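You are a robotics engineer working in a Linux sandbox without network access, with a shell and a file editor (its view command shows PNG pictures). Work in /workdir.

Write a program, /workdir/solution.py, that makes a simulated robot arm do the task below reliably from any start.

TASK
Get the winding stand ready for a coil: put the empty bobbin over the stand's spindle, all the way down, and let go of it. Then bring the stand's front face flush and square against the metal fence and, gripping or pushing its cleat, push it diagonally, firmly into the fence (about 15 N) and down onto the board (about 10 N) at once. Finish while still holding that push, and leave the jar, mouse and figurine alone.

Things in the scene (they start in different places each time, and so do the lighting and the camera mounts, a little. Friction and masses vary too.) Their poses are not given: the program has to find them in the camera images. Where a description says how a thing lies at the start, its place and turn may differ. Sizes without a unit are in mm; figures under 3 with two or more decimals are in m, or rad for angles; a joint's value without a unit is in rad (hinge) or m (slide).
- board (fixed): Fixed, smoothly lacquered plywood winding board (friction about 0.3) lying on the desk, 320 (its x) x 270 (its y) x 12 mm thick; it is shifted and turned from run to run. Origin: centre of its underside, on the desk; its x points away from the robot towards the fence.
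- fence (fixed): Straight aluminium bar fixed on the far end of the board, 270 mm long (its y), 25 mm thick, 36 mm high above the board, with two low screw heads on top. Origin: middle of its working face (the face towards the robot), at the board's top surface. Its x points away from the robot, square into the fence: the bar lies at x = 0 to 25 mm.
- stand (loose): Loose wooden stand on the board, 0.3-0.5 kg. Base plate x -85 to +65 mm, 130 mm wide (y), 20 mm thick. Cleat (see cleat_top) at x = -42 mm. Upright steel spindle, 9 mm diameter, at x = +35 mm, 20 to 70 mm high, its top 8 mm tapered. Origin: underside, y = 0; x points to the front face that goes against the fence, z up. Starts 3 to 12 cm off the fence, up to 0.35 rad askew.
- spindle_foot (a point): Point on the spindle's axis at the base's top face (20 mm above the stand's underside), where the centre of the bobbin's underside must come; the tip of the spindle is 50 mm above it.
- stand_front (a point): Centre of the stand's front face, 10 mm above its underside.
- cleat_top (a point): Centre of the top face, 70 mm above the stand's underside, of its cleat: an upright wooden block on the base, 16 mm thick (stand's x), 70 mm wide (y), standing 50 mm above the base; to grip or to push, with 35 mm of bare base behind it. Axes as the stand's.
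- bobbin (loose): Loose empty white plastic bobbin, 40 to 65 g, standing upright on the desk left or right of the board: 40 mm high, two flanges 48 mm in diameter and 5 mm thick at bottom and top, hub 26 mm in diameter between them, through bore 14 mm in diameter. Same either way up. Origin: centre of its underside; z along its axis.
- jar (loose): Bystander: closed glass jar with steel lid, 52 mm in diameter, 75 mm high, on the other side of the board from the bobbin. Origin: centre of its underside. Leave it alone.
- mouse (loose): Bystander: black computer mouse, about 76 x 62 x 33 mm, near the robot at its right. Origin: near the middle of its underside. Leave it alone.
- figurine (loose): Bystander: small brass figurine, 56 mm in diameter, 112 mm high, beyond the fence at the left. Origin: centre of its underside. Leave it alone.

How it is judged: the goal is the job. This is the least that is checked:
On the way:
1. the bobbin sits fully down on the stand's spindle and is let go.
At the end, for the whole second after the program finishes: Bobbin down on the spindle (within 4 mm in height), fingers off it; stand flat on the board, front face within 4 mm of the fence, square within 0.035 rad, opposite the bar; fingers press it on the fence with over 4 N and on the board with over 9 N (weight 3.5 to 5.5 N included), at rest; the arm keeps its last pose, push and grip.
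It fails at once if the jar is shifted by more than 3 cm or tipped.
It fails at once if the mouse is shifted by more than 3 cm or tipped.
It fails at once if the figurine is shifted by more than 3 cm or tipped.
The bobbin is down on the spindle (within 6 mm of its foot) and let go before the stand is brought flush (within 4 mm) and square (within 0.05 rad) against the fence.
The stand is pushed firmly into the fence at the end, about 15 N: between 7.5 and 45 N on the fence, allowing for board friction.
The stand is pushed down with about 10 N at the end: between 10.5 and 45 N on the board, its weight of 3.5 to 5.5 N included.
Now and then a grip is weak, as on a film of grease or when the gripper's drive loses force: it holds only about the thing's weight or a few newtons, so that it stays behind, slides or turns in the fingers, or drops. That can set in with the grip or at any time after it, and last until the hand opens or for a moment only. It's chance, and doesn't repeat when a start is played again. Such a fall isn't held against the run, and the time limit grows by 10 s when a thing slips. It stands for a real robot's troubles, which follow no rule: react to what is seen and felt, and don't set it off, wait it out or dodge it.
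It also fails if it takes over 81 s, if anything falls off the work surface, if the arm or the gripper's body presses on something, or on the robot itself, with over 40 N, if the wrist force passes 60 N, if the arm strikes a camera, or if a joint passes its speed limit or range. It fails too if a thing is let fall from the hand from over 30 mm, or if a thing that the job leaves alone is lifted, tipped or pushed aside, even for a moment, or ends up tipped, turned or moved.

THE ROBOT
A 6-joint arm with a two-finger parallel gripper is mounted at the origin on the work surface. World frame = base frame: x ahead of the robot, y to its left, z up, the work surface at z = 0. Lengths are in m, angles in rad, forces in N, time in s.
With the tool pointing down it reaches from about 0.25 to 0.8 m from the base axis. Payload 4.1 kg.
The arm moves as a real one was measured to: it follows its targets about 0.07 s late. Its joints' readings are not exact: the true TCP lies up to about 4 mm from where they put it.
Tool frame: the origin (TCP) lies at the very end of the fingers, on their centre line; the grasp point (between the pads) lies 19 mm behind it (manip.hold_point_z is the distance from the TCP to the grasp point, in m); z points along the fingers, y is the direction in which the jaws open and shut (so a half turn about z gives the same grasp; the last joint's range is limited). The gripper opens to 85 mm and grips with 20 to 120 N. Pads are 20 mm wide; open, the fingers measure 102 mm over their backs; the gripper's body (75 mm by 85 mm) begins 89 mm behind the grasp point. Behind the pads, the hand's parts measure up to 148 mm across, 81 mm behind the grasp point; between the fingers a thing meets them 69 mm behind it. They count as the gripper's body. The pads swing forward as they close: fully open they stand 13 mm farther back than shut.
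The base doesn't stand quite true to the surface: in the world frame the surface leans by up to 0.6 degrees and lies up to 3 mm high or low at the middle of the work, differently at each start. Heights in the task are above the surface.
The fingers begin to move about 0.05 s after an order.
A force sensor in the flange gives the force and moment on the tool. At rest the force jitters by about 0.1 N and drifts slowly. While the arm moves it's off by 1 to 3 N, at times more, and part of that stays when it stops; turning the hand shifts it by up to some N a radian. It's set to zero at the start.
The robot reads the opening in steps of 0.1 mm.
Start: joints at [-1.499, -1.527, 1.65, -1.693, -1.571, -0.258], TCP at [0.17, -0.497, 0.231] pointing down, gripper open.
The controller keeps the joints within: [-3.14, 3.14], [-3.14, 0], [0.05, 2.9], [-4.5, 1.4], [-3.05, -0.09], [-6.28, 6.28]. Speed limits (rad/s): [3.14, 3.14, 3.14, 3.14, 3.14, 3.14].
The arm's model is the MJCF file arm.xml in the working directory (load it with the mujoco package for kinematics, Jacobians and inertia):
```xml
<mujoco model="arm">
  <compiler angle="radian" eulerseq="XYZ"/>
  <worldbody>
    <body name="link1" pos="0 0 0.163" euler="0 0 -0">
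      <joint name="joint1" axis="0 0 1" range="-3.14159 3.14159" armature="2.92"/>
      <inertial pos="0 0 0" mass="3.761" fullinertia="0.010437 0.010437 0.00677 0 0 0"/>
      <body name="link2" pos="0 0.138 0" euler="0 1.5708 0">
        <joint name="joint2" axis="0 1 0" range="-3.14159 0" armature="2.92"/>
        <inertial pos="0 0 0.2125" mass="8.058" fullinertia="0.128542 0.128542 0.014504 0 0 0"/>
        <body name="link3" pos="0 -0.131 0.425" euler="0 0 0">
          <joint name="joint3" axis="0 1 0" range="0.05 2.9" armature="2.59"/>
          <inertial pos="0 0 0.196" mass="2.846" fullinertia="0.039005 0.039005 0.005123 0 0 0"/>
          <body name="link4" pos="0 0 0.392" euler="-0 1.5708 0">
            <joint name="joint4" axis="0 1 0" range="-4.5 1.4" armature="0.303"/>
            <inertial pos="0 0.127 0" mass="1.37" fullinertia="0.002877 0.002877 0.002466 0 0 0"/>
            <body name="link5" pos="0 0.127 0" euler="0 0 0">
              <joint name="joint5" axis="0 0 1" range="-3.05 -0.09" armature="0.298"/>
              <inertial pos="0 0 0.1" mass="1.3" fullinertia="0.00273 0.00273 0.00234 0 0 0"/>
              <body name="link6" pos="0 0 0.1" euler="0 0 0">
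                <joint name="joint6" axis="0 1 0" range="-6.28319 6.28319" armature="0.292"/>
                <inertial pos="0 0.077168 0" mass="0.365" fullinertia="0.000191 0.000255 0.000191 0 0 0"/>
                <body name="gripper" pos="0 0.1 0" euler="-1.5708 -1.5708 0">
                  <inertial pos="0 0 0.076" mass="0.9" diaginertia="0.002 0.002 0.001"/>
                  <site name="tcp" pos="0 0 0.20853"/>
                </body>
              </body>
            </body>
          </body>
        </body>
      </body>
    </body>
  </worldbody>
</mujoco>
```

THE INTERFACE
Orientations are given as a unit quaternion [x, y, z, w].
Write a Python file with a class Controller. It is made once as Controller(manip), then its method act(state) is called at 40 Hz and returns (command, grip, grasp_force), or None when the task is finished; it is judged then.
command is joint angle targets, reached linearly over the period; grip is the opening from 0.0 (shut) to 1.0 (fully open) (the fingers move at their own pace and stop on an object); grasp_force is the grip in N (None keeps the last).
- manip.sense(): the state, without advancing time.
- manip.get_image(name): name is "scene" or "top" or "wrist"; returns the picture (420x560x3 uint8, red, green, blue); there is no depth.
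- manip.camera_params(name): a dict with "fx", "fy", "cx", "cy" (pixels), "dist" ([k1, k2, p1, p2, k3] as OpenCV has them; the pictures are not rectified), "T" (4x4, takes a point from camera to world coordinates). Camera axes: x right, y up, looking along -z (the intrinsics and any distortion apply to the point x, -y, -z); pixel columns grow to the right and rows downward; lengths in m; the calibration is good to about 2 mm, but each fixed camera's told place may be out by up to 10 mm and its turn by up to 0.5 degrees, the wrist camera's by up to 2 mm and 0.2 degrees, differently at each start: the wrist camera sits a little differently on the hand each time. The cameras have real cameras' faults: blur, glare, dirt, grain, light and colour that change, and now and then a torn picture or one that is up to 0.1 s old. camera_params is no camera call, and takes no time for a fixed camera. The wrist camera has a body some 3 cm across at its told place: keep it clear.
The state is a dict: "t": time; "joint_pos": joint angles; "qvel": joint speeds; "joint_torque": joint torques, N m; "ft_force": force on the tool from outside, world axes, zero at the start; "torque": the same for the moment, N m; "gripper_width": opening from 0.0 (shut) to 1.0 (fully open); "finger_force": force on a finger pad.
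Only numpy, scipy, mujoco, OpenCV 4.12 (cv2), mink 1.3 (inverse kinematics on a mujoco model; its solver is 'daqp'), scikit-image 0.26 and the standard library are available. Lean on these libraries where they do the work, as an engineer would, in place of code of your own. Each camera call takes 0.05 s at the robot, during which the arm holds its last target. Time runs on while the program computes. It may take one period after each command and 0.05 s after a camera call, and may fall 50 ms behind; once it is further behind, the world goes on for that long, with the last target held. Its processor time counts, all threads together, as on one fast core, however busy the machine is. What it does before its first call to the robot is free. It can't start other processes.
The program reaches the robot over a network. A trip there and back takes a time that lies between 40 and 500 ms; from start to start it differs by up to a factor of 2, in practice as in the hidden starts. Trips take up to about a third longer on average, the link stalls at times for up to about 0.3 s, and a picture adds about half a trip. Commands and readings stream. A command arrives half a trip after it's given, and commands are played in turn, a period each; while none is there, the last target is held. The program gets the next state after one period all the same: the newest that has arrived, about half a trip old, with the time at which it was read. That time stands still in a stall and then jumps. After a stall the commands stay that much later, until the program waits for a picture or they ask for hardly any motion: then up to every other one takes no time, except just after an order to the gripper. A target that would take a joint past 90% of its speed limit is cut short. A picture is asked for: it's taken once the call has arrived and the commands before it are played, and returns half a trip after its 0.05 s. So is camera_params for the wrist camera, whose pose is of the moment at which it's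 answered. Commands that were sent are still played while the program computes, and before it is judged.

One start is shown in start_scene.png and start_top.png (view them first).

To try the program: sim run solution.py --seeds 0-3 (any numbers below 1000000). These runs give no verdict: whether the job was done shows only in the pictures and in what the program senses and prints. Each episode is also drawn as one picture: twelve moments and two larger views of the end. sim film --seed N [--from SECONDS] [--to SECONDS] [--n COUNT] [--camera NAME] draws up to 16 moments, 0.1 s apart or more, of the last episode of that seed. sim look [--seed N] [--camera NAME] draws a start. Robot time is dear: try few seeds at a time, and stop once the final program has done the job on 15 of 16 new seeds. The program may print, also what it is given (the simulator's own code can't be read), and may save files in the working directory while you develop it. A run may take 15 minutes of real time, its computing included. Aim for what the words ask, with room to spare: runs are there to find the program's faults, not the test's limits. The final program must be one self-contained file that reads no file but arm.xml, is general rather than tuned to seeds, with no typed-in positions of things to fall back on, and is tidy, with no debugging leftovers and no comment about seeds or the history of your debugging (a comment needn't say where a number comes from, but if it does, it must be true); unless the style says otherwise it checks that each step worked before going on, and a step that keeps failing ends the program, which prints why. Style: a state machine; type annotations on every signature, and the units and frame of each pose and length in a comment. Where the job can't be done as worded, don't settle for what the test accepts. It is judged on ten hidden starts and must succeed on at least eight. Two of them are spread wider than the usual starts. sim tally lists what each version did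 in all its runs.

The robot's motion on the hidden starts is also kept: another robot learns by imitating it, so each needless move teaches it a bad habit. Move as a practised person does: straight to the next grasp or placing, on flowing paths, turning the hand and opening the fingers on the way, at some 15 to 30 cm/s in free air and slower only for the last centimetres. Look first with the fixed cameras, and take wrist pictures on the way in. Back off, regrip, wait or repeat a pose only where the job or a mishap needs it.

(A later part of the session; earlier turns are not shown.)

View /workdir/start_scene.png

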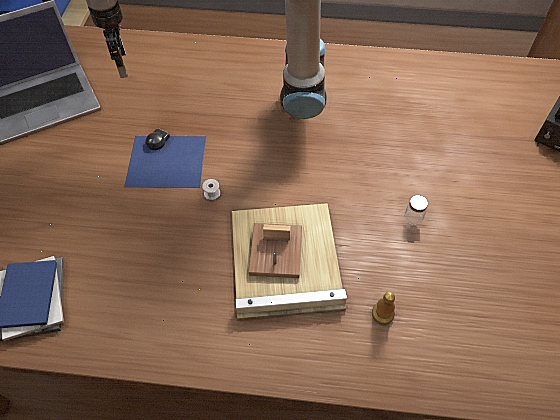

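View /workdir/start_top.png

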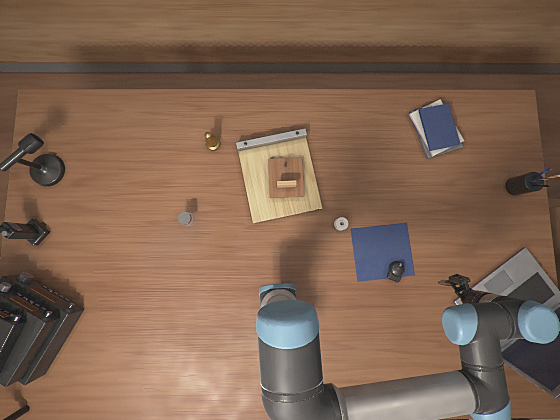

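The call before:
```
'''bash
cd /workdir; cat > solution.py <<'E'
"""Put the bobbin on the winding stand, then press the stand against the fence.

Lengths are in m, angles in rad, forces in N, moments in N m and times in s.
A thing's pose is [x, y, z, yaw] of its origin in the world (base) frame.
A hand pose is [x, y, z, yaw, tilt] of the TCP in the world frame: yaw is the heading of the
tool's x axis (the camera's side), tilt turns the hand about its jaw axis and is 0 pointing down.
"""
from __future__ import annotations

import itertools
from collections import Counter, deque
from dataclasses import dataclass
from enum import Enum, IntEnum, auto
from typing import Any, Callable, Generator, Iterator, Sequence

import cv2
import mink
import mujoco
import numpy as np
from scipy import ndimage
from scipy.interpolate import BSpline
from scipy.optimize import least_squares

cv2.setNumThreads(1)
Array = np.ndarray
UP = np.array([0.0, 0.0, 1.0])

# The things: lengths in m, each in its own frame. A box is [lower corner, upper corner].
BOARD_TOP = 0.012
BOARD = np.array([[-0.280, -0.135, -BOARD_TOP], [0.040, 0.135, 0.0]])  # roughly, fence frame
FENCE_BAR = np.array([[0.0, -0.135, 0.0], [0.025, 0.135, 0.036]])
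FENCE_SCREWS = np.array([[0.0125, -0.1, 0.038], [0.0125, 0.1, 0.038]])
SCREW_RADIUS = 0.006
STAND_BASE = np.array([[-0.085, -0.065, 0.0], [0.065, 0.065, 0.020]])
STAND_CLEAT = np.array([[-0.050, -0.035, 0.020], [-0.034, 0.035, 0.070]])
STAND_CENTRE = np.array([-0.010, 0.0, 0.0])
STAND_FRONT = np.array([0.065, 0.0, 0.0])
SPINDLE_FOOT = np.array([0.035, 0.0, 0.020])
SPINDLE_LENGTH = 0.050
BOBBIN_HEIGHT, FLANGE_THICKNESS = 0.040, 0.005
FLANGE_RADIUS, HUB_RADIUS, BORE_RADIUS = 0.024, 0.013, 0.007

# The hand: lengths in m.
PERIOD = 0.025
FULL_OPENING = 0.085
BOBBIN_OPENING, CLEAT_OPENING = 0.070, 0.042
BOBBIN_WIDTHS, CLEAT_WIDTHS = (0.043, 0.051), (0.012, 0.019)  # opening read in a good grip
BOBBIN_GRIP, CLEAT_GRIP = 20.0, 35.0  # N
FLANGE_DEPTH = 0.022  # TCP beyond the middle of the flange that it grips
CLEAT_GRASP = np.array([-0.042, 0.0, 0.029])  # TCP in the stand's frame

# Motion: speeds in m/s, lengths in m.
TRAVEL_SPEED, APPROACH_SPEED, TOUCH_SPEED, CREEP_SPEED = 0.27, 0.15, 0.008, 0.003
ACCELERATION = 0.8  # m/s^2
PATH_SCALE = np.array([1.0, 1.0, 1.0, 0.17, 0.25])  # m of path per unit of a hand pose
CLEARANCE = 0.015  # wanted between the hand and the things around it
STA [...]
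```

                         y * gain + 2 * p2 * x * y + p1 * (r2 + 2 * y * y)], axis=-1)
        return bent * self.focal + self.middle

    def hide(self, points: Array) -> None:
        """Ignore from now on what the convex hull of these world points (m) covers."""
        hull = cv2.convexHull(np.int32(np.round(self.project(points))))
        cv2.fillConvexPoly(self.clear, hull, 0)

    def sees(self, pixels: Array) -> Array:
        """Which of a grid of pixels are in the picture and not hidden."""
        return cv2.remap(self.clear, np.float32(pixels), None, cv2.INTER_NEAREST) > 0

    def sample(self, cue: int, pixels: Array) -> Array:
        """A cue's values at a grid of pixels."""
        return cv2.remap(self.cues[cue], np.float32(pixels), None, cv2.INTER_LINEAR,
                         borderMode=cv2.BORDER_REPLICATE)

    def slopes(self, xs: Array, ys: Array, z: float, cue: int) -> Array:
        """A cue's gradient, limited to length 1, on a level grid of world points (m)."""
        pixels = self.project(np.stack(np.broadcast_arrays(xs[:, None], ys, z), axis=-1))
        gradient = np.array(np.gradient(cv2.GaussianBlur(self.sample(cue, pixels), (0, 0), 0.8)))
        size, seen = np.hypot(*gradient), self.sees(pixels)
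        grain = np.median(size[seen]) if seen.any() else 0.0
        return gradient * seen / np.hypot(size, 3 * grain + 1e-3)


def votes(picture: Picture, model: Model, centre: Array, cells: Array, cell: float,
          yaws: Array) -> Array:
    """Match (-1 to 1) of a model at each yaw on a grid `cells` cells (m) around a world point."""
    outlines = [model((picture.eye - centre) @ turn(yaw), 0.015) for yaw in yaws]
    pad = int(max(np.hypot(edge[:, 0], edge[:, 1]).max() for edge in outlines) / cell) + 2
    xs, ys = (centre[k] + cell * np.arange(-cells[k] - pad, cells[k] + pad + 1) for k in (0, 1))
    rows, columns = 2 * cells + 1
    layers: dict[tuple[float, float], Array] = {}
    scores = np.zeros((len(yaws), rows, columns), np.float32)
    for score, outline, yaw in zip(scores, outlines, yaws):
        spin = turn(yaw)[:2, :2].T
        starts = np.round(outline[:, :2] @ spin / cell).astype(int) + pad
        normals = outline[:, 3:5] @ spin / len(outline)
        for (i, j), (nx, ny), (z, cue) in zip(starts.tolist(), normals.tolist(),
                                              outline[:, [2, 5]].tolist()):
            if (z, cue) not in layers:
                layers[z, cue] = picture.slopes(xs, ys, centre[2] + z, int(cue))
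            window = layers[z, cue][:, i:i + rows, j:j + columns]
            score += nx * window[0] + ny * window[1]
    return scores


def search(pictures: Sequence[Picture], model: Model, centre: Array,
           reach: float | Sequence[float], yaws: Sequence[float] = (0.0,), cell: float = 0.003,
           slack: float = 0.009) -> tuple[Array, float]:
    """Best pose in each picture within `reach` (m) of a world point, and their joint match.

    Each picture may put the thing up to `slack` (m) from a common place.
    """
    cells = np.round(np.broadcast_to(reach, 2) / cell).astype(int)
    maps = [votes(picture, model, centre, cells, cell, np.asarray(yaws)) for picture in pictures]
    play = np.array([1, int(slack / cell), int(slack / cell)])
    joint = np.mean([ndimage.maximum_filter(each, 2 * play + 1) for each in maps], axis=0)
    best = np.array(np.unravel_index(joint.argmax(), joint.shape))
    low, high = np.maximum(best - play, 0), best + play + 1
    poses = []
    for each in maps:
        window = each[low[0]:high[0], low[1]:high[1], low[2]:high[2]]
        peak = low + np.unravel_index(window.argmax(), window.shape)
        poses.append([*(centre[:2] + cell * (peak[1:] - cells)), centre[2], yaws[peak[0]]])
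    return np.array(poses), float(joint.max())


def find_edges(picture: Picture, outline: Array, pose: Array,
               reach: float) -> tuple[Array, Array, Array, Array]:
    """Look for each visible outline point's edge within `reach` pixels across it.

    Returns the points (m, thing's frame), the edges' pixels, their normals and their weights.
    """
    points = to_world(pose, outline[:, :3])
    normals = np.c_[outline[:, 3:5], np.zeros(len(outline))] @ turn(pose[3]).T
    pixels = picture.project(points)
    along = picture.project(points + 1e-3 * np.cross(UP, normals)) - pixels
    along /= np.linalg.norm(along, axis=1, keepdims=True)
    across = along[:, ::-1] * [-1, 1]
    offsets = np.arange(-reach - 2, reach + 2.1, 0.25)
    lines = pixels[:, None] + offsets[:, None] * across[:, None]
    profiles = np.zeros(lines.shape[:2])
    for cue, shift in itertools.product(np.unique(outline[:, 5]), (-1, 0, 1)):
        rows = outline[:, 5] == cue
        profiles[rows] += picture.sample(int(cue), lines[rows] + shift * along[rows, None]) / 3
    rises = 4 * ndimage.gaussian_filter1d(profiles, 3.0, axis=1, order=1, mode="nearest")
    peaks = (rises * np.exp(-0.5 * (offsets / (reach + 2)) ** 2)).argmax(axis=1)
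    rows = np.arange(len(peaks))
    weights = np.tanh(np.maximum(rises[rows, peaks], 0) / 0.03)
    seen = picture.sees(lines).all(axis=1)
    return outline[seen, :3], lines[rows, peaks][seen], across[seen], weights[seen]


def fit(picture: Picture, model: Model, guess: Array,
        doubt: Sequence[float]) -> tuple[Array, float]:
    """Pose that lays a model on the picture's edges, and the share of its outline that fits.

    `doubt` is how far each part of the guess may be out (m, m, m, rad).
    """
    pose, share = guess, 0.0
    for reach in (4.0, 2.5, 1.5):
        outline = model(to_local(pose, picture.eye), 0.004)
        points, pixels, across, weights = find_edges(picture, outline, pose, reach)
        if len(points) < 12:
            return guess, 0.0

        def misses(change: Array) -> Array:
            moved = picture.project(to_world(guess + change * doubt, points))
            return ((moved - pixels) * across).sum(axis=1)

        def cost(change: Array) -> Array:
            return np.r_[np.arcsinh(misses(change) / 0.5) * weights * 4 / len(points) ** 0.5,
                         change]

        change = least_squares(cost, (pose - guess) / doubt, method="lm", ftol=1e-4).x
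        pose = guess + change * doubt
        share = float(np.mean((np.abs(misses(change)) < 1.3) & (weights > 0.4)))
    return pose, share


def locate(picture: Picture, model: Model, guess: Array, reach: float, swing: float = 0.0,
           height_doubt: float = 0.003) -> tuple[Array, float]:
    """Search a wrist picture within `reach` (m) and `swing` (rad) of a pose, then fit."""
    cell = max(0.001, reach / 25)
    yaws = guess[3] + np.linspace(-swing, swing, 1 + 2 * min(12, round(swing / 0.02)))
    poses, _ = search([picture], model, guess[:3], reach, yaws, cell, slack=0.0)
    return fit(picture, model, poses[0], (0.005, 0.005, height_doubt, 0.05 if swing else 1e-4))


def quarter_turns(stand: Array) -> list[Array]:
    """The four poses of the stand whose bases lie nearly as this one's does."""
    centre = to_world(stand, STAND_CENTRE)
    return [placed(STAND_CENTRE, centre, stand[3] + k * np.pi / 2) for k in range(4)]


# ------------------------------------------------------------------------------ motion

class Arm:
    """Forward and inverse kinematics."""

    def __init__(self) -> None:
        self.model = mujoco.MjModel.from_xml_path("arm.xml")
        self.data = mujoco.MjData(self.model)
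        self.configuration = mink.Configuration(self.model)
        self.task = mink.FrameTask("tcp", "site", position_cost=1.0, orientation_cost=0.3)
        self.limits = [mink.ConfigurationLimit(self.model, min_distance_from_limits=0.02)]

    def frame(self, joints: Array) -> Array:
        """4x4 transform from the tool frame to the world frame (m)."""
        self.data.qpos[:] = joints
        mujoco.mj_kinematics(self.model, self.data)
        frame = np.eye(4)
        frame[:3, :3], frame[:3, 3] = self.data.site_xmat[0].reshape(3, 3), self.data.site_xpos[0]
        return frame

    def solve(self, hand: Array) -> Array:
        """Joint angles for a hand pose close to the last one."""
        last = self.configuration.q.copy()
        self.task.set_target(mink.SE3.from_matrix(hand_frame(hand)))
        for _ in range(2):
            step = mink.solve_ik(self.configuration, [self.task], 1.0, "daqp", 1e-5,
                                 limits=self.limits)
            self.configuration.integrate_inplace(step, 1.0)
        step = self.configuration.q - last
        self.configuration.update(last + step / max(1.0, np.abs(step).max() / (2.4 * PERIOD)))
        return self.configuration.q.copy()


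def curve(points: Sequence[Array], count: int = 400) -> Array:
    """Hand poses on a smooth path from the first to the last, rounding the others' corners."""
    degree = min(2, len(points) - 1)
    knots = np.r_[np.zeros(degree), np.linspace(0, 1, len(points) - degree + 1), np.ones(degree)]
    return BSpline(knots, np.array(points), degree)(np.linspace(0, 1, count))


def timed(path: Array, speed: float | Array) -> Array:
    """One hand pose per period along a path, from rest to rest, under its speed limits (m/s)."""
    lengths = np.linalg.norm(np.diff(path, axis=0) * PATH_SCALE, axis=1) + 1e-9
    energy = 2 * ACCELERATION * np.r_[0.0, np.cumsum(lengths)]
    squares = np.broadcast_to(speed, len(path)) ** 2
    squares[[0, -1]] = 0.0
    rising = np.minimum.accumulate(squares - energy) + energy
    falling = np.minimum.accumulate((squares + energy)[::-1])[::-1] - energy
    speeds = np.sqrt(np.maximum(np.minimum(rising, falling), 0.0))
    times = np.r_[0.0, np.cumsum(2 * lengths / (speeds[1:] + speeds[:-1]))]
    ticks = np.arange(-PERIOD, times[-1] + 3 * PERIOD, PERIOD)
    poses = np.stack([np.interp(ticks, times, column) for column in path.T], axis=1)
    return ndimage.uniform_filter1d(poses, 5, axis=0, mode="nearest")


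def stand_route(start: Array, goal: Array, fence: Array) -> list[Array]:
    """Stand poses from start to goal, bowed to swing clear of the fence and over the board."""
    shares = np.linspace(0, 1, 15)
    yaws = start[3] + shares * (goal[3] - start[3])
    first, last = (to_local(fence, to_world(pose, STAND_CENTRE)) for pose in (start, goal))
    centres = first + shares[:, None] * (last - first)  # m, fence frame
    base = corners(STAND_BASE) - STAND_CENTRE
    extents = np.array([(base @ turn(yaw - fence[3]).T).max(axis=0) for yaw in yaws])
    bow = np.sin(np.pi * shares)
    for axis, side, bound in ((0, 1.0, -STAGING_GAP), (1, np.sign(first[1]), BOARD[1, 1] + 0.005)):
        excess = side * centres[:, axis] + extents[:, axis] - bound
        excess -= max(excess[0], 0.0) * (1 - shares)
        centres[:, axis] -= side * bow * max(0.0, (excess[1:-1] / bow[1:-1]).max())
    return [placed(STAND_CENTRE, to_world(fence, centre), yaw)
            for centre, yaw in zip(centres, yaws)]


# ------------------------------------------------------------------------------ the job

class State(Enum):
    SURVEY = auto()
    SIGHT_BOBBIN = auto()
    GRIP_BOBBIN = auto()
    CARRY_BOBBIN = auto()
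    THREAD_BOBBIN = auto()
    SIGHT_CLEAT = auto()
    GRIP_CLEAT = auto()
    CARRY_STAND = auto()
    PRESS = auto()
    CHECK = auto()
    RECOVER_BOBBIN = auto()
    SEEK_BOBBIN = auto()
    RIGHT_BOBBIN = auto()
    RELEASE_STAND = auto()
    DONE = auto()


class Mishap(Exception):
    """A step didn't work; `remedy` is the state that deals with it."""

    def __init__(self, reason: str, remedy: State) -> None:
        super().__init__(reason)
        self.remedy = remedy


Motion = Iterator[None]  # yields once per control period
Step = Generator[None, None, State]  # a motion that returns the next state


class Controller:
    """State machine: each state is a generator that sets the targets for one period at a time."""

    def __init__(self, manip: Any) -> None:
        self.manip = manip
        self.arm = Arm()
        self.state = manip.sense()
        self.fresh = True  # whether the state is newer than the one before
        self.wrenches: deque[Array] = deque(maxlen=4)  # latest [force, moment], world axes
        self.arm.configuration.update(self.state["joint_pos"])
        frame = self.arm.frame(self.state["joint_pos"])
        self.wrist_params = manip.camera_params("wrist")
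        self.mount = np.linalg.inv(frame) @ self.wrist_params["T"]  # camera to tool frame, m
        self.home = hand_pose(frame[:3, 3], np.arctan2(frame[1, 0], frame[0, 0]))
        self.hand = self.home.copy()  # commanded hand pose
        self.stride = np.zeros(5)  # its change in the last period
        self.opening = FULL_OPENING  # commanded, m
        self.grip_force = BOBBIN_GRIP
        # Poses of the things in the world frame, all set by the survey before they are used.
        self.fence, self.stand, self.bobbin = np.zeros((3, 4))
        self.fence_from_stand = np.zeros(3)  # origin to origin as surveyed, m, world axes
        self.free_spot = np.zeros(3)  # where the bobbin first stood, m, world frame
        self.bystanders: dict[Bystander, Array] = {}  # their feet, m, world frame
        self.camera_shifts: dict[str, Array] = {}  # m, world axes: make the fixed cameras agree
        self.stand_moved = False
        self.grasp = CLEAT_GRASP.copy()  # TCP in the held stand's frame, m
        self.grasp_yaw = 0.0  # hand's yaw less the held stand's
        self.tare = np.zeros(6)  # wrench with the stand hanging free
        self.machine = self._run()

    def act(self, state: dict[str, Any]) -> tuple[Array, float, float] | None:
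        self.fresh = state["t"] > self.state["t"]
        self.state = state
        self.wrenches.append(np.r_[state["ft_force"], state["torque"]])
        before = self.hand.copy()
        try:
            next(self.machine)
        except StopIteration:
            return None
        self.stride = self.hand - before
        return self.arm.solve(self.hand), self.opening / FULL_OPENING, self.grip_force

    def _run(self) -> Motion:
        steps: dict[State, Callable[[], Step]] = {
            State.SURVEY: self._survey,
            State.SIGHT_BOBBIN: self._sight_bobbin,
            State.GRIP_BOBBIN: self._grip_bobbin,
            State.CARRY_BOBBIN: self._carry_bobbin,
            State.THREAD_BOBBIN: self._thread_bobbin,
            State.SIGHT_CLEAT: self._sight_cleat,
            State.GRIP_CLEAT: self._grip_cleat,
            State.CARRY_STAND: self._carry_stand,
            State.PRESS: self._press,
            State.CHECK: self._check,
            State.RECOVER_BOBBIN: self._recover_bobbin,
            State.SEEK_BOBBIN: self._seek_bobbin,
            State.RIGHT_BOBBIN: self._right_bobbin,
            State.RELEASE_STAND: self._release_stand,
        }
        visits: Counter[State] = Counter()
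        state, reason = State.SURVEY, ""
        while state is not State.DONE:
            visits[state] += 1
            if visits[state] > MAX_VISITS:
                print(f"Giving up: {state.name} was tried {MAX_VISITS} times; last, {reason}.")
                return
            try:
                state = yield from steps[state]()
            except Mishap as mishap:
                print(f"{self.state['t']:.1f} s, {state.name}: {mishap}.")
                state, reason = mishap.remedy, str(mishap)

    # -------------------------------------------------------------------------- states

    def _survey(self) -> Step:
        """Find everything with the fixed cameras, the arm being out of their way."""
        yield
        pictures = self._fixed_pictures()
        fences, match = search(pictures, fence_model, np.array([0.62, 0.0, BOARD_TOP]),
                               (0.22, 0.28), np.arange(-0.8, 0.8, 0.04), slack=0.02)
        if match < 0.65:
            raise Mishap("the fence is not to be seen", State.SURVEY)
        fences = self._refined(pictures, fence_model, fences)
        self.fence = fences.mean(axis=0)
        for name, picture, fence in zip(("top", "scene"), pictures, fences):
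            shift = self.fence[:3] - fence[:3]
            picture.eye += shift
            self.camera_shifts[name] = self.camera_shifts.get(name, 0.0) + shift
        self._survey_stand(pictures, State.SURVEY)
        self.fence_from_stand = self.fence[:3] - self.stand[:3]

        bobbins, match = search(pictures, bobbin_model, np.array([0.5, 0.0, 0.0]), (0.3, 0.56))
        if match < 0.72:
            raise Mishap("the bobbin is not to be seen", State.SURVEY)
        self.bobbin = bobbins.mean(axis=0)
        self.free_spot = self.bobbin[:3].copy()
        jar_side = -np.sign(to_local(self.fence, self.free_spot)[1])
        for thing, region in ((JAR, to_world(self.fence, np.array([-0.14, 0.36 * jar_side, 0.0]))),
                              (FIGURINE, np.array([0.75, 0.28, 0.0])),
                              (MOUSE, np.array([0.28, -0.33, 0.0]))):
            poses, match = search(pictures, thing.model, region * [1, 1, 0], 0.2, slack=0.012)
            if match > 0.45:
                self.bystanders[thing] = poses.mean(axis=0)[:3]
        return State.SIGHT_BOBBIN

    def _sight_bobbin(self) -> Step:
        """Go over the bobbin and measure it with the wrist camera."""
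        self.opening = BOBBIN_OPENING
        grasp = self._bobbin_grasp()
        yield from self._travel(grasp + [0, 0, 0.085, 0, 0])
        bobbin = yield from self._look(
            lambda picture: locate(picture, bobbin_model, self.bobbin, 0.035))
        if bobbin is None:
            raise Mishap("the bobbin isn't standing where expected", State.SEEK_BOBBIN)
        self.bobbin = bobbin
        return State.GRIP_BOBBIN

    def _grip_bobbin(self) -> Step:
        """Take the bobbin by its top flange."""
        grasp = hand_pose(self._bobbin_grasp(), self.hand[3])
        yield from self._descend(grasp, State.RECOVER_BOBBIN)
        yield from self._close(BOBBIN_GRIP, BOBBIN_WIDTHS, State.RECOVER_BOBBIN)
        return State.CARRY_BOBBIN

    def _carry_bobbin(self) -> Step:
        """Bring the bobbin over the spindle, with the jaws turned as the cleat will need them."""
        over = to_world(self.stand, SPINDLE_FOOT) + (SPINDLE_LENGTH + 0.043) * UP
        for _ in self._travel(hand_pose(over, self._cleat_yaw(self.hand[3])), load=0.02):
            self._watch_bobbin()
            yield
        return State.THREAD_BOBBIN

    def _thread_bobbin(self) -> Step:
        """Measure bobbin and stand in one picture, lower the one over the spindle and let go."""
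        for _ in range(3):
            picture = yield from self._wrist_picture()
            self._watch_bobbin()
            held, held_share = self._locate_held_bobbin(picture)
            picture.hide(cylinder(held[:3], FLANGE_RADIUS + 0.002, BOBBIN_HEIGHT))
            stand, stand_share = self._locate_stand(picture)
            if min(held_share, stand_share) > 0.5:
                break
        else:
            raise Mishap("bobbin and stand can't both be made out", State.RECOVER_BOBBIN)
        self._set_stand(stand)
        offset = to_world(stand, SPINDLE_FOOT) - held[:3]  # m, world axes
        if np.hypot(*offset[:2]) > 0.035:
            raise Mishap("the spindle is elsewhere", State.CARRY_BOBBIN)

        seat = self.hand + [*offset, 0, 0]
        rise = np.array([0, 0, 1.0, 0, 0])
        path = curve([self.hand, seat + (SPINDLE_LENGTH + 0.018) * rise,
                      seat + (SPINDLE_LENGTH - 0.006) * rise, seat - 0.005 * rise])
        height = path[:, 2] - seat[2]
        speed = np.where(np.abs(height - SPINDLE_LENGTH + 0.002) < 0.006, 0.03, 0.1)
        speed[height < 0.004] = TOUCH_SPEED
        rest = self._wrench()
        for _ in self._follow(path, speed):
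            if self._wrench()[2] - rest[2] > (2.5 if self.hand[2] < seat[2] + 0.003 else 5.0):
                break
            if not self._holds(BOBBIN_WIDTHS) and self.hand[2] < seat[2] + SPINDLE_LENGTH - 0.015:
                break
            self._watch_bobbin()
            yield
        if self._holds(BOBBIN_WIDTHS) and self.hand[2] > seat[2] + 0.008:
            raise Mishap("the bobbin caught on the spindle", State.CARRY_BOBBIN)
        yield from self._open(BOBBIN_OPENING)
        return State.SIGHT_CLEAT

    def _sight_cleat(self) -> Step:
        """Go over the cleat, measure the stand again and see that the bobbin is down."""
        over = to_world(self.stand, CLEAT_GRASP) + 0.062 * UP
        for _ in self._travel(hand_pose(over, self._cleat_yaw(self.hand[3]))):
            if self.hand[2] > over[2] - 0.015:
                self.opening = CLEAT_OPENING
            yield
        for _ in range(3):
            picture = yield from self._wrist_picture()
            stand, share = self._locate_stand(picture)
            if share > 0.5:
                self._set_stand(stand)
                if self._seated(picture, stand):
                    return State.GRIP_CLEAT
        raise Mishap("the bobbin is not seen down on the spindle", State.SEEK_BOBBIN)

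    def _grip_cleat(self) -> Step:
        """Take the cleat across its thickness, so that a pad bears the push."""
        grasp = hand_pose(to_world(self.stand, CLEAT_GRASP), self._cleat_yaw(self.hand[3]))
        yield from self._descend(grasp, State.SIGHT_CLEAT)
        yield from self._close(CLEAT_GRIP, CLEAT_WIDTHS, State.RELEASE_STAND)
        self.grasp, self.grasp_yaw = CLEAT_GRASP.copy(), self.hand[3] - self.stand[3]
        return State.CARRY_STAND

    def _carry_stand(self) -> Step:
        """Lift the stand just off the board, turn it and bring it close before the fence."""
        self.stand_moved = True
        side = np.clip(to_local(self.fence, to_world(self.stand, STAND_CENTRE))[1], -0.035, 0.035)
        front = to_world(self.fence, np.array([-STAGING_GAP, side, 0.0]))
        goal = placed(STAND_FRONT, front, self.stand[3] + wrap(self.fence[3] - self.stand[3]))
        route = [self._holding(pose + [0, 0, STAND_LIFT, 0])
                 for pose in stand_route(self.stand, goal, self.fence)]
        route[-1][2] -= 0.002
        for _ in self._follow(curve([self.hand, *route]), 0.22):
            self._watch_stand()
            yield
        return State.PRESS

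    def _press(self) -> Step:
        """Measure the gap, set the stand down at the fence and build up the push."""
        stand = yield from self._measure_at_fence(State.RELEASE_STAND)
        slip = to_local(stand, self.hand[:3]) - self.grasp
        if np.linalg.norm(slip) > 0.005 or abs(self.hand[3] - self.grasp_yaw - stand[3]) > 0.06:
            raise Mishap("the stand slipped in the fingers", State.RELEASE_STAND)
        self.grasp, self.grasp_yaw = self.grasp + slip, self.hand[3] - stand[3]
        yield from self._wait(0.1)
        self.tare = self._wrench()
        side = to_local(self.fence, to_world(stand, STAND_FRONT))[1]
        front = to_world(self.fence, np.array([-0.002, side, 0.002]))
        near = placed(STAND_FRONT, front, stand[3] + wrap(self.fence[3] - stand[3]))
        yield from self._follow(curve([self.hand, self._holding(near)]), 0.03)
        yield from self._build_push(touching=False)
        return State.CHECK

    def _check(self) -> Step:
        """Holding still, see that the stand is flush and square and feel that the push lasts."""
        stand = yield from self._measure_at_fence(State.RELEASE_STAND)
        gap = -to_local(self.fence, to_world(stand, STAND_FRONT))[0]
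        skew = wrap(stand[3] - self.fence[3])
        if gap > 0.003 or abs(skew) > 0.025:
            raise Mishap(f"the stand is {gap:.4f} m and {skew:.3f} rad off the fence",
                         State.RELEASE_STAND)
        yield from self._wait(0.2)
        self._watch_stand()
        push, load, _ = self._contact()
        if max(abs(push - FENCE_PUSH), abs(load - BOARD_LOAD)) > 2.5:
            yield from self._build_push(touching=True)
            raise Mishap("the push had drifted", State.CHECK)
        print(f"Done: pushing with {push:.1f} N, {load:.1f} N on the board, "
              f"gap {1000 * gap:.1f} mm, {skew:.3f} rad askew.")
        return State.DONE

    def _recover_bobbin(self) -> Step:
        """After a bad grip: free the hand and look for the bobbin under it."""
        yield from self._brake()
        if self._holds(BOBBIN_WIDTHS) and self.hand[2] > self.bobbin[2] + 0.035:
            spot = self.free_spot + (BOBBIN_HEIGHT - FLANGE_DEPTH) * UP
            yield from self._travel(hand_pose(spot + 0.03 * UP, self.hand[3]), load=0.02)
            yield from self._set_down(hand_pose(spot, self.hand[3]), margin=0.02)
        yield from self._open(BOBBIN_OPENING)
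        self.bobbin = np.r_[self.hand[:2], self._floor(self.hand[:3]), 0.0]
        over = np.r_[self.hand[:2], max(self.hand[2], self.bobbin[2] + 0.1)]
        yield from self._travel(hand_pose(over, self.hand[3]))
        bobbin = yield from self._look(
            lambda picture: locate(picture, bobbin_model, self.bobbin, 0.06), tries=1)
        if bobbin is None:
            return State.SEEK_BOBBIN
        nearby = np.hypot(*(bobbin - self.bobbin)[:2]) < 0.015
        self.bobbin = bobbin
        return State.GRIP_BOBBIN if nearby and not self._over_spindle() else self._fetch()

    def _seek_bobbin(self) -> Step:
        """Move out of the fixed cameras' way and find the bobbin, upright or on its side."""
        yield from self._travel(self.home)
        yield from self._wait(0.2)
        pictures = self._fixed_pictures()
        self._survey_stand(pictures, State.SEEK_BOBBIN)
        for picture, (thing, foot) in itertools.product(pictures, self.bystanders.items()):
            picture.hide(cylinder(foot, thing.radius + 0.006, thing.height))
        centre = np.array([0.5, 0.0, BOARD_TOP])
        poses, match = search(pictures, bobbin_model, centre, (0.3, 0.56), slack=0.012)
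        upright = match > 0.75
        if not upright:
            tiles = itertools.product((-0.2, 0.0, 0.2), np.arange(-0.5, 0.51, 0.2))
            poses, match = max((search(pictures, fallen_model, centre + [x, y, 0.0], 0.1,
                                       np.arange(0, np.pi, 0.26)) for x, y in tiles),
                               key=lambda found: found[1])
            if match < 0.5:
                raise Mishap("the bobbin is nowhere to be seen", State.SEEK_BOBBIN)
        place = poses[0, :3] + self._survey_error()
        self.bobbin = np.r_[place[:2], self._floor(place), poses[0, 3]]
        return self._fetch() if upright else State.RIGHT_BOBBIN

    def _right_bobbin(self) -> Step:
        """Take a fallen bobbin by a flange with the hand leaning, and lean it the other way."""
        self.opening = BOBBIN_OPENING
        yaw = self._fallen_grasp()[3]
        yield from self._travel(hand_pose(self.bobbin[:3] + 0.11 * UP, yaw))
        bobbin = yield from self._look(
            lambda picture: locate(picture, fallen_model, self.bobbin, 0.035, 0.5))
        if bobbin is None:
            raise Mishap("the bobbin isn't lying where expected", State.SEEK_BOBBIN)
        self.bobbin = bobbin
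        grasp = self._fallen_grasp()
        before = grasp - [*(0.05 * hand_frame(grasp)[:3, 2]), 0, 0]
        path = curve([self.hand, before + [0, 0, 0.03, 0, 0], before, grasp])
        yield from self._follow(path, np.where(path[:, 2] < grasp[2] + 0.02, 0.05, TRAVEL_SPEED))
        yield from self._close(BOBBIN_GRIP * 2, BOBBIN_WIDTHS, State.SEEK_BOBBIN)

        flange = self.free_spot + (BOBBIN_HEIGHT - FLANGE_THICKNESS / 2) * UP
        drop = self._best([self._leaning(flange, grasp[3] + swing, -grasp[4])
                           for swing in np.linspace(-np.pi, np.pi, 25)], grasp[3])
        for _ in self._travel(drop + [0, 0, 0.03, 0, 0], load=0.03, lift=0.08):
            self._watch_bobbin(State.SEEK_BOBBIN)
            yield
        yield from self._set_down(drop, margin=0.008)
        yield from self._open(BOBBIN_OPENING)
        self.bobbin = np.r_[self.free_spot, 0.0]
        return State.SIGHT_BOBBIN

    def _release_stand(self) -> Step:
        """After a bad grip: put the stand down, ease the push and let go, to grip afresh."""
        yield from self._brake()
        self.stand = self._held_stand()
        ease = self.hand - [*(turn(self.fence[3]) @ [0.002, 0.0, 0.0]), 0, 0]
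        ease[2] = self.fence[2] + self.grasp[2] + 0.002
        yield from self._follow(curve([self.hand, ease]), 0.03)
        yield from self._open(CLEAT_OPENING)
        self.stand[2] = self.fence[2]
        stand = yield from self._look(
            lambda picture: locate(picture, stand_model, self.stand, 0.02, 0.3), tries=1)
        if stand is None:
            return State.SIGHT_CLEAT
        self.stand = stand
        straddles = np.hypot(*(to_world(stand, CLEAT_GRASP) - self.hand[:3])[:2]) < 0.02
        return State.GRIP_CLEAT if straddles else State.SIGHT_CLEAT

    # -------------------------------------------------------------------------- looking

    def _fixed_pictures(self) -> list[Picture]:
        """Pictures from the top and the scene camera."""
        pictures = []
        for name in ("top", "scene"):
            params = self.manip.camera_params(name)
            pictures.append(Picture(self.manip.get_image(name), params, params["T"]))
            pictures[-1].eye += self.camera_shifts.get(name, 0.0)
        return pictures

    def _wrist_picture(self) -> Generator[None, None, Picture]:
        """A wrist picture once the arm has come to rest, with the hand blanked out."""
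        yield from self._wait(0.175)
        image = self.manip.get_image("wrist")
        state = self.manip.sense()
        frame = hand_frame(self.hand)
        picture = Picture(image, self.wrist_params, frame @ self.mount)
        for box in hand_boxes(state["gripper_width"] * FULL_OPENING):
            picture.hide(corners(box) @ frame[:3, :3].T + frame[:3, 3])
        return picture

    def _look(self, measure: Callable[[Picture], tuple[Array, float]],
              tries: int = 3) -> Generator[None, None, Array | None]:
        """The pose that `measure` finds in a wrist picture, or None if none fits well."""
        for _ in range(tries):
            pose, share = measure((yield from self._wrist_picture()))
            if share > 0.55:
                return pose
        return None

    @staticmethod
    def _refined(pictures: Sequence[Picture], model: Model, poses: Array) -> Array:
        """Each fixed picture's pose fitted to its edges, at the given height."""
        return np.array([fit(picture, model, pose, (0.003, 0.003, 1e-5, 0.04))[0]
                         for picture, pose in zip(pictures, poses)])

    def _survey_stand(self, pictures: Sequence[Picture], remedy: State) -> None:
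        """Find the stand on the board in the fixed pictures."""
        error = self._survey_error()
        middle = to_world(self.fence, np.array([-0.14, 0.0, 0.0])) - error
        stands, match = search(pictures, stand_model, middle, 0.12,
                               np.arange(-np.pi, np.pi + 0.1, 0.06), slack=0.006)
        if match < 0.4:
            raise Mishap("the stand is not to be seen", remedy)
        self.stand = self._refined(pictures, stand_model, stands).mean(axis=0) + [*error, 0]

    def _survey_error(self) -> Array:
        """What the wrist camera has added to the fixed cameras' places (m, world axes)."""
        return self.error

    def _set_stand(self, stand: Array) -> None:
        """Take over a wrist measurement of the stand; the first one also corrects the fence."""
        if not self.error.any():
            self.error = to_world(stand, STAND_CENTRE) - to_world(self.stand, STAND_CENTRE)
            self.fence[:3] += self.error
        self.stand = stand

    def _locate_stand(self, picture: Picture) -> tuple[Array, float]:
        """The stand on the board in a wrist picture, whichever way it faces."""
        found = [search([picture], stand_model, pose[:3], 0.03,
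                        pose[3] + np.linspace(-0.15, 0.15, 11), 0.002, slack=0.0)
                 for pose in quarter_turns(self.stand)]
        poses, _ = max(found, key=lambda each: each[1])
        return fit(picture, stand_model, poses[0], (0.005, 0.005, 0.004, 0.05))

    def _locate_held_bobbin(self, picture: Picture) -> tuple[Array, float]:
        """The bobbin in the fingers, allowing for its having slid along them."""
        depths = (BOBBIN_HEIGHT - FLANGE_DEPTH + slide for slide in (0.0, 0.008, 0.016, -0.008))
        best = np.zeros(4), -1.0
        for depth in depths:
            guess = np.r_[self.hand[:3] - depth * UP, 0.0]
            found = locate(picture, bobbin_model, guess, 0.012)
            best = max(best, found, key=lambda each: each[1])
            if best[1] > 0.7:
                break
        return best

    @staticmethod
    def _seated(picture: Picture, stand: Array) -> bool:
        """Whether the bobbin is seen all the way down on the spindle."""
        foot = to_world(stand, SPINDLE_FOOT)
        bobbin, share = locate(picture, bobbin_model, np.r_[foot, 0.0], 0.008)
        miss = bobbin[:3] - foot
        return share > 0.5 and np.hypot(*miss[:2]) < 0.005 and abs(miss[2]) < 0.004

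    def _measure_at_fence(self, remedy: State) -> Generator[None, None, Array]:
        """Measure the held stand and the fence in one picture; returns the stand's pose."""
        for _ in range(3):
            picture = yield from self._wrist_picture()
            self._watch_stand()
            guess = self._held_stand()
            picture.hide(cylinder(to_world(guess, SPINDLE_FOOT), FLANGE_RADIUS + 0.004,
                                  BOBBIN_HEIGHT))
            stand, stand_share = locate(picture, stand_model, guess, 0.01, 0.08, 0.002)
            fence, fence_share = locate(picture, fence_model, self.fence, 0.008, 0.04, 1e-4)
            if min(stand_share, fence_share) > 0.5:
                self.fence = fence
                return stand
        if stand_share > 0.5:
            print("The fence can't be made out from the wrist: going by the survey and by feel.")
            return stand
        raise Mishap("the stand is not seen in the fingers", remedy)

    # -------------------------------------------------------------------------- planning

    def _floor(self, point: Array) -> float:
        """Height (m) of the surface under a world point: the stand's base, board or desk."""
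        for pose, box in ((self.stand, STAND_BASE), (self.fence, BOARD)):
            local = to_local(pose, point)[:2]
            if np.all((box[0, :2] < local) & (local < box[1, :2])):
                return pose[2] + box[1, 2]
        return self.free_spot[2]

    def _obstacles(self) -> Array:
        """Balls [x, y, z, radius] (m, world frame) that fill the things the hand could hit."""
        balls = []
        for thing, foot in self.bystanders.items():
            balls += [[*(foot + z * UP), thing.radius] for z in
                      np.linspace(thing.height - 0.8 * thing.radius, 0.0, 4)]
        for pose, box, radius in ((self.fence, FENCE_BAR, 0.004), (self.stand, STAND_CLEAT, 0.003),
                                  (self.stand, STAND_BASE, 0.001)):
            edge = to_world(pose, box_top(box, 1, Cue.LIGHT, 0.012)[:, :3])
            balls += [[*point, radius] for point in edge]
        tip = to_world(self.stand, SPINDLE_FOOT + SPINDLE_LENGTH * UP)
        return np.array([*balls, [*tip, 0.005], [*(tip - 0.02 * UP), 0.005]])

    def _best(self, grasps: Sequence[Array], yaw: float) -> Array:
        """Of these hand poses, one with room around it and in easy reach, turned little from yaw."""
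        boxes, balls = hand_boxes(BOBBIN_OPENING), self._obstacles()

        def cost(grasp: Array) -> float:
            wrist = grasp[:3] - 0.31 * hand_frame(grasp)[:3, 2]
            strain = max(0.0, abs(np.hypot(*wrist[:2]) - 0.52) - 0.18)
            crowding = max(0.0, CLEARANCE + 0.005 - clearance(grasp, boxes, balls))
            return abs(grasp[3] - yaw) + 300 * crowding + 100 * strain

        return min(grasps, key=cost)

    def _cleat_yaw(self, near: float) -> float:
        """The hand's yaw nearest to `near` with the jaws along the stand's x."""
        return near + wrap(self.stand[3] + np.pi / 2 - near, np.pi)

    def _bobbin_grasp(self) -> Array:
        """Hand pose on the upright bobbin, turned as for the cleat where there is room."""
        swung = np.arctan2(*self.bobbin[1::-1]) - np.arctan2(*self.hand[1::-1])
        yaw = self._cleat_yaw(self.hand[3] + swung)
        tcp = self.bobbin[:3] + (BOBBIN_HEIGHT - FLANGE_THICKNESS / 2 - FLANGE_DEPTH) * UP
        return self._best([hand_pose(tcp, yaw + swing) for swing in np.linspace(-1.6, 1.6, 33)],
                          yaw)

    @staticmethod
    def _leaning(flange: Array, yaw: float, tilt: float) -> Array:
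        """Leaning hand pose that holds a flange whose centre is this world point (m)."""
        return hand_pose(flange + 0.014 * hand_frame(hand_pose(flange, yaw, tilt))[:3, 2], yaw, tilt)

    def _fallen_grasp(self) -> Array:
        """Hand pose on a flange of the fallen bobbin, leaning out over that end."""
        near = np.arctan2(*self.bobbin[1::-1])
        yaw = near + wrap(self.bobbin[3] - near, np.pi)
        middle = self.bobbin[:3] + FLANGE_RADIUS * UP
        end = turn(yaw)[:, 0] * (BOBBIN_HEIGHT - FLANGE_THICKNESS) / 2
        return self._best([self._leaning(middle + side * end, yaw, side * np.pi / 4)
                           for side in (-1, 1)], yaw)

    def _over_spindle(self) -> bool:
        """Whether the upright bobbin is where the spindle is."""
        return np.hypot(*(self.bobbin[:3] - to_world(self.stand, SPINDLE_FOOT))[:2]) < 0.016

    def _fetch(self) -> State:
        """The state that goes on from an upright bobbin found after a mishap."""
        return State.SIGHT_CLEAT if self._over_spindle() else State.SIGHT_BOBBIN

    def _holding(self, stand: Array) -> Array:
        """Hand pose that holds the stand at this pose."""
        return hand_pose(to_world(stand, self.grasp), stand[3] + self.grasp_yaw)

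    def _held_stand(self) -> Array:
        """The stand's pose if it hasn't slipped in the fingers."""
        return placed(self.grasp, self.hand[:3], self.hand[3] - self.grasp_yaw)

    # -------------------------------------------------------------------------- feeling

    def _wrench(self) -> Array:
        """Smoothed [force, moment] on the tool, world axes."""
        return np.mean(self.wrenches, axis=0)

    def _contact(self) -> tuple[float, float, float]:
        """Push towards the fence, load on the board and moment about the stand's front centre."""
        wrench = self._wrench() - self.tare
        force = wrench[:3] @ turn(self.fence[3])
        lever = STAND_FRONT - self.grasp
        return -force[0], force[2], wrench[5] - np.cross(lever, force)[2]

    def _holds(self, widths: tuple[float, float]) -> bool:
        """Whether the fingers bear on something of this width (m)."""
        width = self.state["gripper_width"] * FULL_OPENING
        return widths[0] < width < widths[1] and self.state["finger_force"] > 0.05

    def _watch_bobbin(self, remedy: State = State.RECOVER_BOBBIN) -> None:
        if not self._holds(BOBBIN_WIDTHS):
            raise Mishap("the bobbin slipped out", remedy)

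    def _watch_stand(self) -> None:
        if not self._holds(CLEAT_WIDTHS):
            raise Mishap("the grip on the cleat gave way", State.RELEASE_STAND)

    # -------------------------------------------------------------------------- moving

    @staticmethod
    def _wait(duration: float) -> Motion:
        for _ in range(round(duration / PERIOD)):
            yield

    def _follow(self, path: Array, speed: float | Array) -> Motion:
        for self.hand in timed(path, speed):
            yield

    def _brake(self) -> Motion:
        """Come to rest smoothly from a move that was broken off."""
        stride = self.stride.copy()
        for share in (0.8, 0.6, 0.4, 0.2):
            self.hand = self.hand + share * stride
            yield

    def _travel(self, goal: Array, load: float = 0.0, lift: float = 0.0) -> Motion:
        """Move in the lowest arc that clears everything.

        `load` (m) is how far a held bobbin reaches beyond the TCP, `lift` (m) the least rise.
        """
        boxes, balls = hand_boxes(BOBBIN_OPENING), self._obstacles()
        if load:
            boxes = np.r_[boxes, [[[-FLANGE_RADIUS] * 3, [FLANGE_RADIUS, FLANGE_RADIUS, load]]]]
        wanted = min(CLEARANCE, *(clearance(end, boxes, balls) - 0.004
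                                  for end in (self.hand, goal)))
        for extra in np.arange(0.0, 0.13, 0.02):
            ends = np.array([self.hand, goal])
            ends[:, 2] = max(self.hand[2] + lift, goal[2]) + extra
            middle = ends.mean(axis=0)
            middle[:2] *= max(1.0, 0.36 / np.hypot(*middle[:2]))  # keeps away from the base
            path = curve([self.hand, ends[0], middle, ends[1], goal])
            if min(clearance(pose, boxes, balls) for pose in path[::10]) > wanted:
                break
        yield from self._follow(path, TRAVEL_SPEED)

    def _descend(self, grasp: Array, remedy: State) -> Motion:
        """Line up with a grasp on the way down to it, and stop if the fingers meet something."""
        drop = (self.hand[2] - grasp[2]) * np.array([0, 0, 1.0, 0, 0])
        path = curve([self.hand, grasp + 0.9 * drop, grasp + 0.5 * drop, grasp])
        rest = self._wrench()
        for _ in self._follow(path, APPROACH_SPEED):
            if self._wrench()[2] - rest[2] > 10.0:
                self.stride[:] = 0.0
                raise Mishap("the fingers met something on the way down", remedy)
            yield

    def _set_down(self, place: Array, margin: float) -> Motion:
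        """Lower the bobbin until it touches, within `margin` (m) in height of this hand pose."""
        path = curve([self.hand, place - [0, 0, margin, 0, 0]])
        yield from self._wait(0.2)
        rest = self._wrench()
        for _ in self._follow(path, np.where(path[:, 2] < place[2] + margin, TOUCH_SPEED, 0.1)):
            if self._wrench()[2] - rest[2] > 2.5:
                return
            yield

    def _close(self, force: float, widths: tuple[float, float], remedy: State) -> Motion:
        """Shut the fingers until they rest on a thing of this width (m)."""
        self.opening, self.grip_force = 0.0, force
        gripped = 0
        for _ in self._wait(1.6):
            yield
            gripped = gripped + self.fresh if self._holds(widths) else 0
            if gripped >= 3:
                return
        raise Mishap("the fingers didn't close on it", remedy)

    def _open(self, opening: float) -> Motion:
        """Open the fingers (m) until they are clear of what they held."""
        self.opening = opening
        for _ in self._wait(1.6):
            yield
            if self.state["gripper_width"] * FULL_OPENING > opening - 0.012:
                return

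    def _build_push(self, touching: bool) -> Motion:
        """Creep to board and fence, then servo the push, yielding in yaw until the face is flush."""
        start = self._held_stand()
        on_board = on_fence = touching
        steady = 0
        for _ in self._wait(12.0):
            yield
            self._watch_stand()
            if not self.fresh:
                continue
            push, load, moment = self._contact()
            on_board = on_board or load > 5.0
            on_fence = on_fence or push > 3.0 + 0.35 * max(load, 0.0)
            errors = np.array([(FENCE_PUSH if on_board else 4.0) - push, BOARD_LOAD - load])
            forward, down = np.where([on_fence, on_board], FORCE_GAIN * errors, CREEP_SPEED)
            twist = moment - np.clip(moment, -MOMENT_BAND, MOMENT_BAND) if on_fence else 0.0
            stand = self._held_stand()
            front = to_world(stand, STAND_FRONT)
            front += turn(self.fence[3]) @ [forward, 0.0, -down] * PERIOD
            stand = placed(STAND_FRONT, front, stand[3] + MOMENT_GAIN * twist * PERIOD)
            self.hand = self._holding(stand)

            advance, _, rise = to_local(start, stand[:3])
            if rise < -0.008 or advance > 0.014:
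                raise Mishap("the push doesn't build up", State.RELEASE_STAND)
            settled = on_board and np.abs(errors).max() < 1.2 and abs(twist) < MOMENT_BAND
            steady = steady + 1 if settled else 0
            if steady >= 10:
                return
        raise Mishap("the push doesn't settle", State.RELEASE_STAND)
E
python - <<'E'
import re
s=open('solution.py').read()
s=s.replace('''        self.fence_from_stand = np.zeros(3)  # origin to origin as surveyed, m, world axes
''','''        self.survey_error = np.zeros(3)  # wrist camera's places less fixed cameras', m, world axes
''').replace("        self.fence_from_stand = self.fence[:3] - self.stand[:3]\n","").replace("        self.stand_moved = False\n","").replace("        self.stand_moved = True\n","")
s=s.replace('''    def _survey_error(self) -> Array:
        """What the wrist camera has added to the fixed cameras' places (m, world axes)."""
        return self.error

''','').replace("self._survey_error()","self.survey_error").replace("self.error","self.survey_error")
open('solution.py','w').write(s)
E
cat > dev/t2.py <<'E'
import sys,pickle,time; sys.path.insert(0,'.')
from solution import *
np.set_printoptions(precision=4,suppress=True,linewidth=170)
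log,pics=pickle.load(open('data/p1_0.pkl','rb'))
out=[]
def draw(im,p,model,pose):
    o=model(to_local(pose,p.eye),.004)
    for u in p.project(to_world(pose,o[:,:3])): cv2.circle(im,tuple(np.round(u*16).astype(int)),10,(0,200,0),-1,cv2.LINE_AA,4)
for k,(tag,im,wp,Tc,T,st,hp,est) in enumerate(pics):
    p=Picture(im,wp,Tc)
    for box in hand_boxes(st['gripper_width']*.085): p.hide(corners(box)@T[:3,:3].T+T[:3,3])
    v=im[...,::-1].copy(); t=time.time()
    def L(n,model,g,*a):
        r,sh=locate(p,model,np.array(g,float),*a); print(k,n,r,'%.2f'%sh,'%.3fs'%(time.time()-t), 'tcp',T[:3,3]); draw(v,p,model,r); return r
    if k==0: L('bob',bobbin_model,est['B'][:4],.035)
    if k in(1,2):
        b=L('held',bobbin_model,[*(T[:3,3]-.018*UP),0],.012); p.hide(cylinder(b[:3],.026,.04))
    if k in(1,2,3,4):
        S=L('stand',stand_model,est['S'][:4],.03,.1); print('   foot',to_world(S,SPINDLE_FOOT))
    if k in(3,4): L('seat',bobbin_model,[*to_world(S,SPINDLE_FOOT),0],.008)
    if k>4:
        g=placed(np.array([-.042,0,.032]),T[:3,3],hp[3]+np.pi/2); p.hide(cylinder(to_world(g,SPINDLE_FOOT),.028,.04))
        S=L('stand',stand_model,g,.01,.08,.002); print('  guess',g)
        F=L('fence',fence_model,est['F'][:4]+[.006,-.002,0,0],.008,.04,1e-4); print('  front',to_local(F,to_world(S,STAND_FRONT)),S[3]-F[3])
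    v[p.clear==0]//=2
    out.append(v)
while len(out)%3: out.append(v*0)
cv2.imwrite('pics/w.png',np.vstack([np.hstack(out[i:i+3]) for i in range(0,len(out),3)]))
E
python dev/t2.py
```

View /workdir/pics/w.png

```text
0 bob [ 0.5401 -0.3628  0.0008  0.    ] 0.87 0.011s tcp [ 0.535  -0.3585  0.11  ]
1 held [ 0.5265  0.0023  0.135  -0.    ] 0.96 0.009s tcp [0.5272 0.0019 0.15  ]
1 stand [ 0.5448 -0.0403  0.014   1.2389] 0.91 0.035s tcp [0.5272 0.0019 0.15  ]
   foot [ 0.5562 -0.0072  0.034 ]
2 held [ 0.5568 -0.008   0.0948  0.    ] 0.96 0.011s tcp [ 0.5575 -0.0084  0.11  ]
2 stand [ 0.5435 -0.0399  0.0143  1.2363] 0.96 0.045s tcp [ 0.5575 -0.0084  0.11  ]
   foot [ 0.555  -0.0068  0.0343]
3 stand [ 0.5448 -0.041   0.0148  1.2271] 0.86 0.026s tcp [ 0.5309 -0.0807  0.12  ]
   foot [ 0.5566 -0.0081  0.0348]
3 seat [ 0.5571 -0.0083  0.033  -0.    ] 0.95 0.035s tcp [ 0.5309 -0.0807  0.12  ]
4 stand [ 0.5442 -0.0409  0.0147  1.2208] 0.81 0.029s tcp [ 0.5311 -0.0807  0.0441]
   foot [ 0.5562 -0.008   0.0347]
4 seat [ 0.557  -0.0085  0.0337 -0.    ] 0.94 0.039s tcp [ 0.5311 -0.0807  0.0441]
5 stand [ 0.5934 -0.071   0.0212 -0.2751] 0.91 0.021s tcp [ 0.5528 -0.0609  0.0516]
  guess [ 0.5931 -0.0725  0.0196 -0.28  ]
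5 fence [ 0.6886 -0.1024  0.012  -0.2704] 1.00 0.050s tcp [ 0.5528 -0.0609  0.0516]
  front [-0.0351  0.0045  0.0092] -0.0046893618956297956
6 stand [ 0.6225 -0.0874  0.0105 -0.2665] 0.69 0.023s tcp [ 0.5845 -0.0688  0.044 ]
  guess [ 0.6249 -0.0804  0.012  -0.28  ]
6 fence [ 0.6897 -0.0977  0.012  -0.2704] 0.92 0.052s tcp [ 0.5845 -0.0688  0.044 ]
  front [-0.0025 -0.0078 -0.0015] 0.003902293512854149
```

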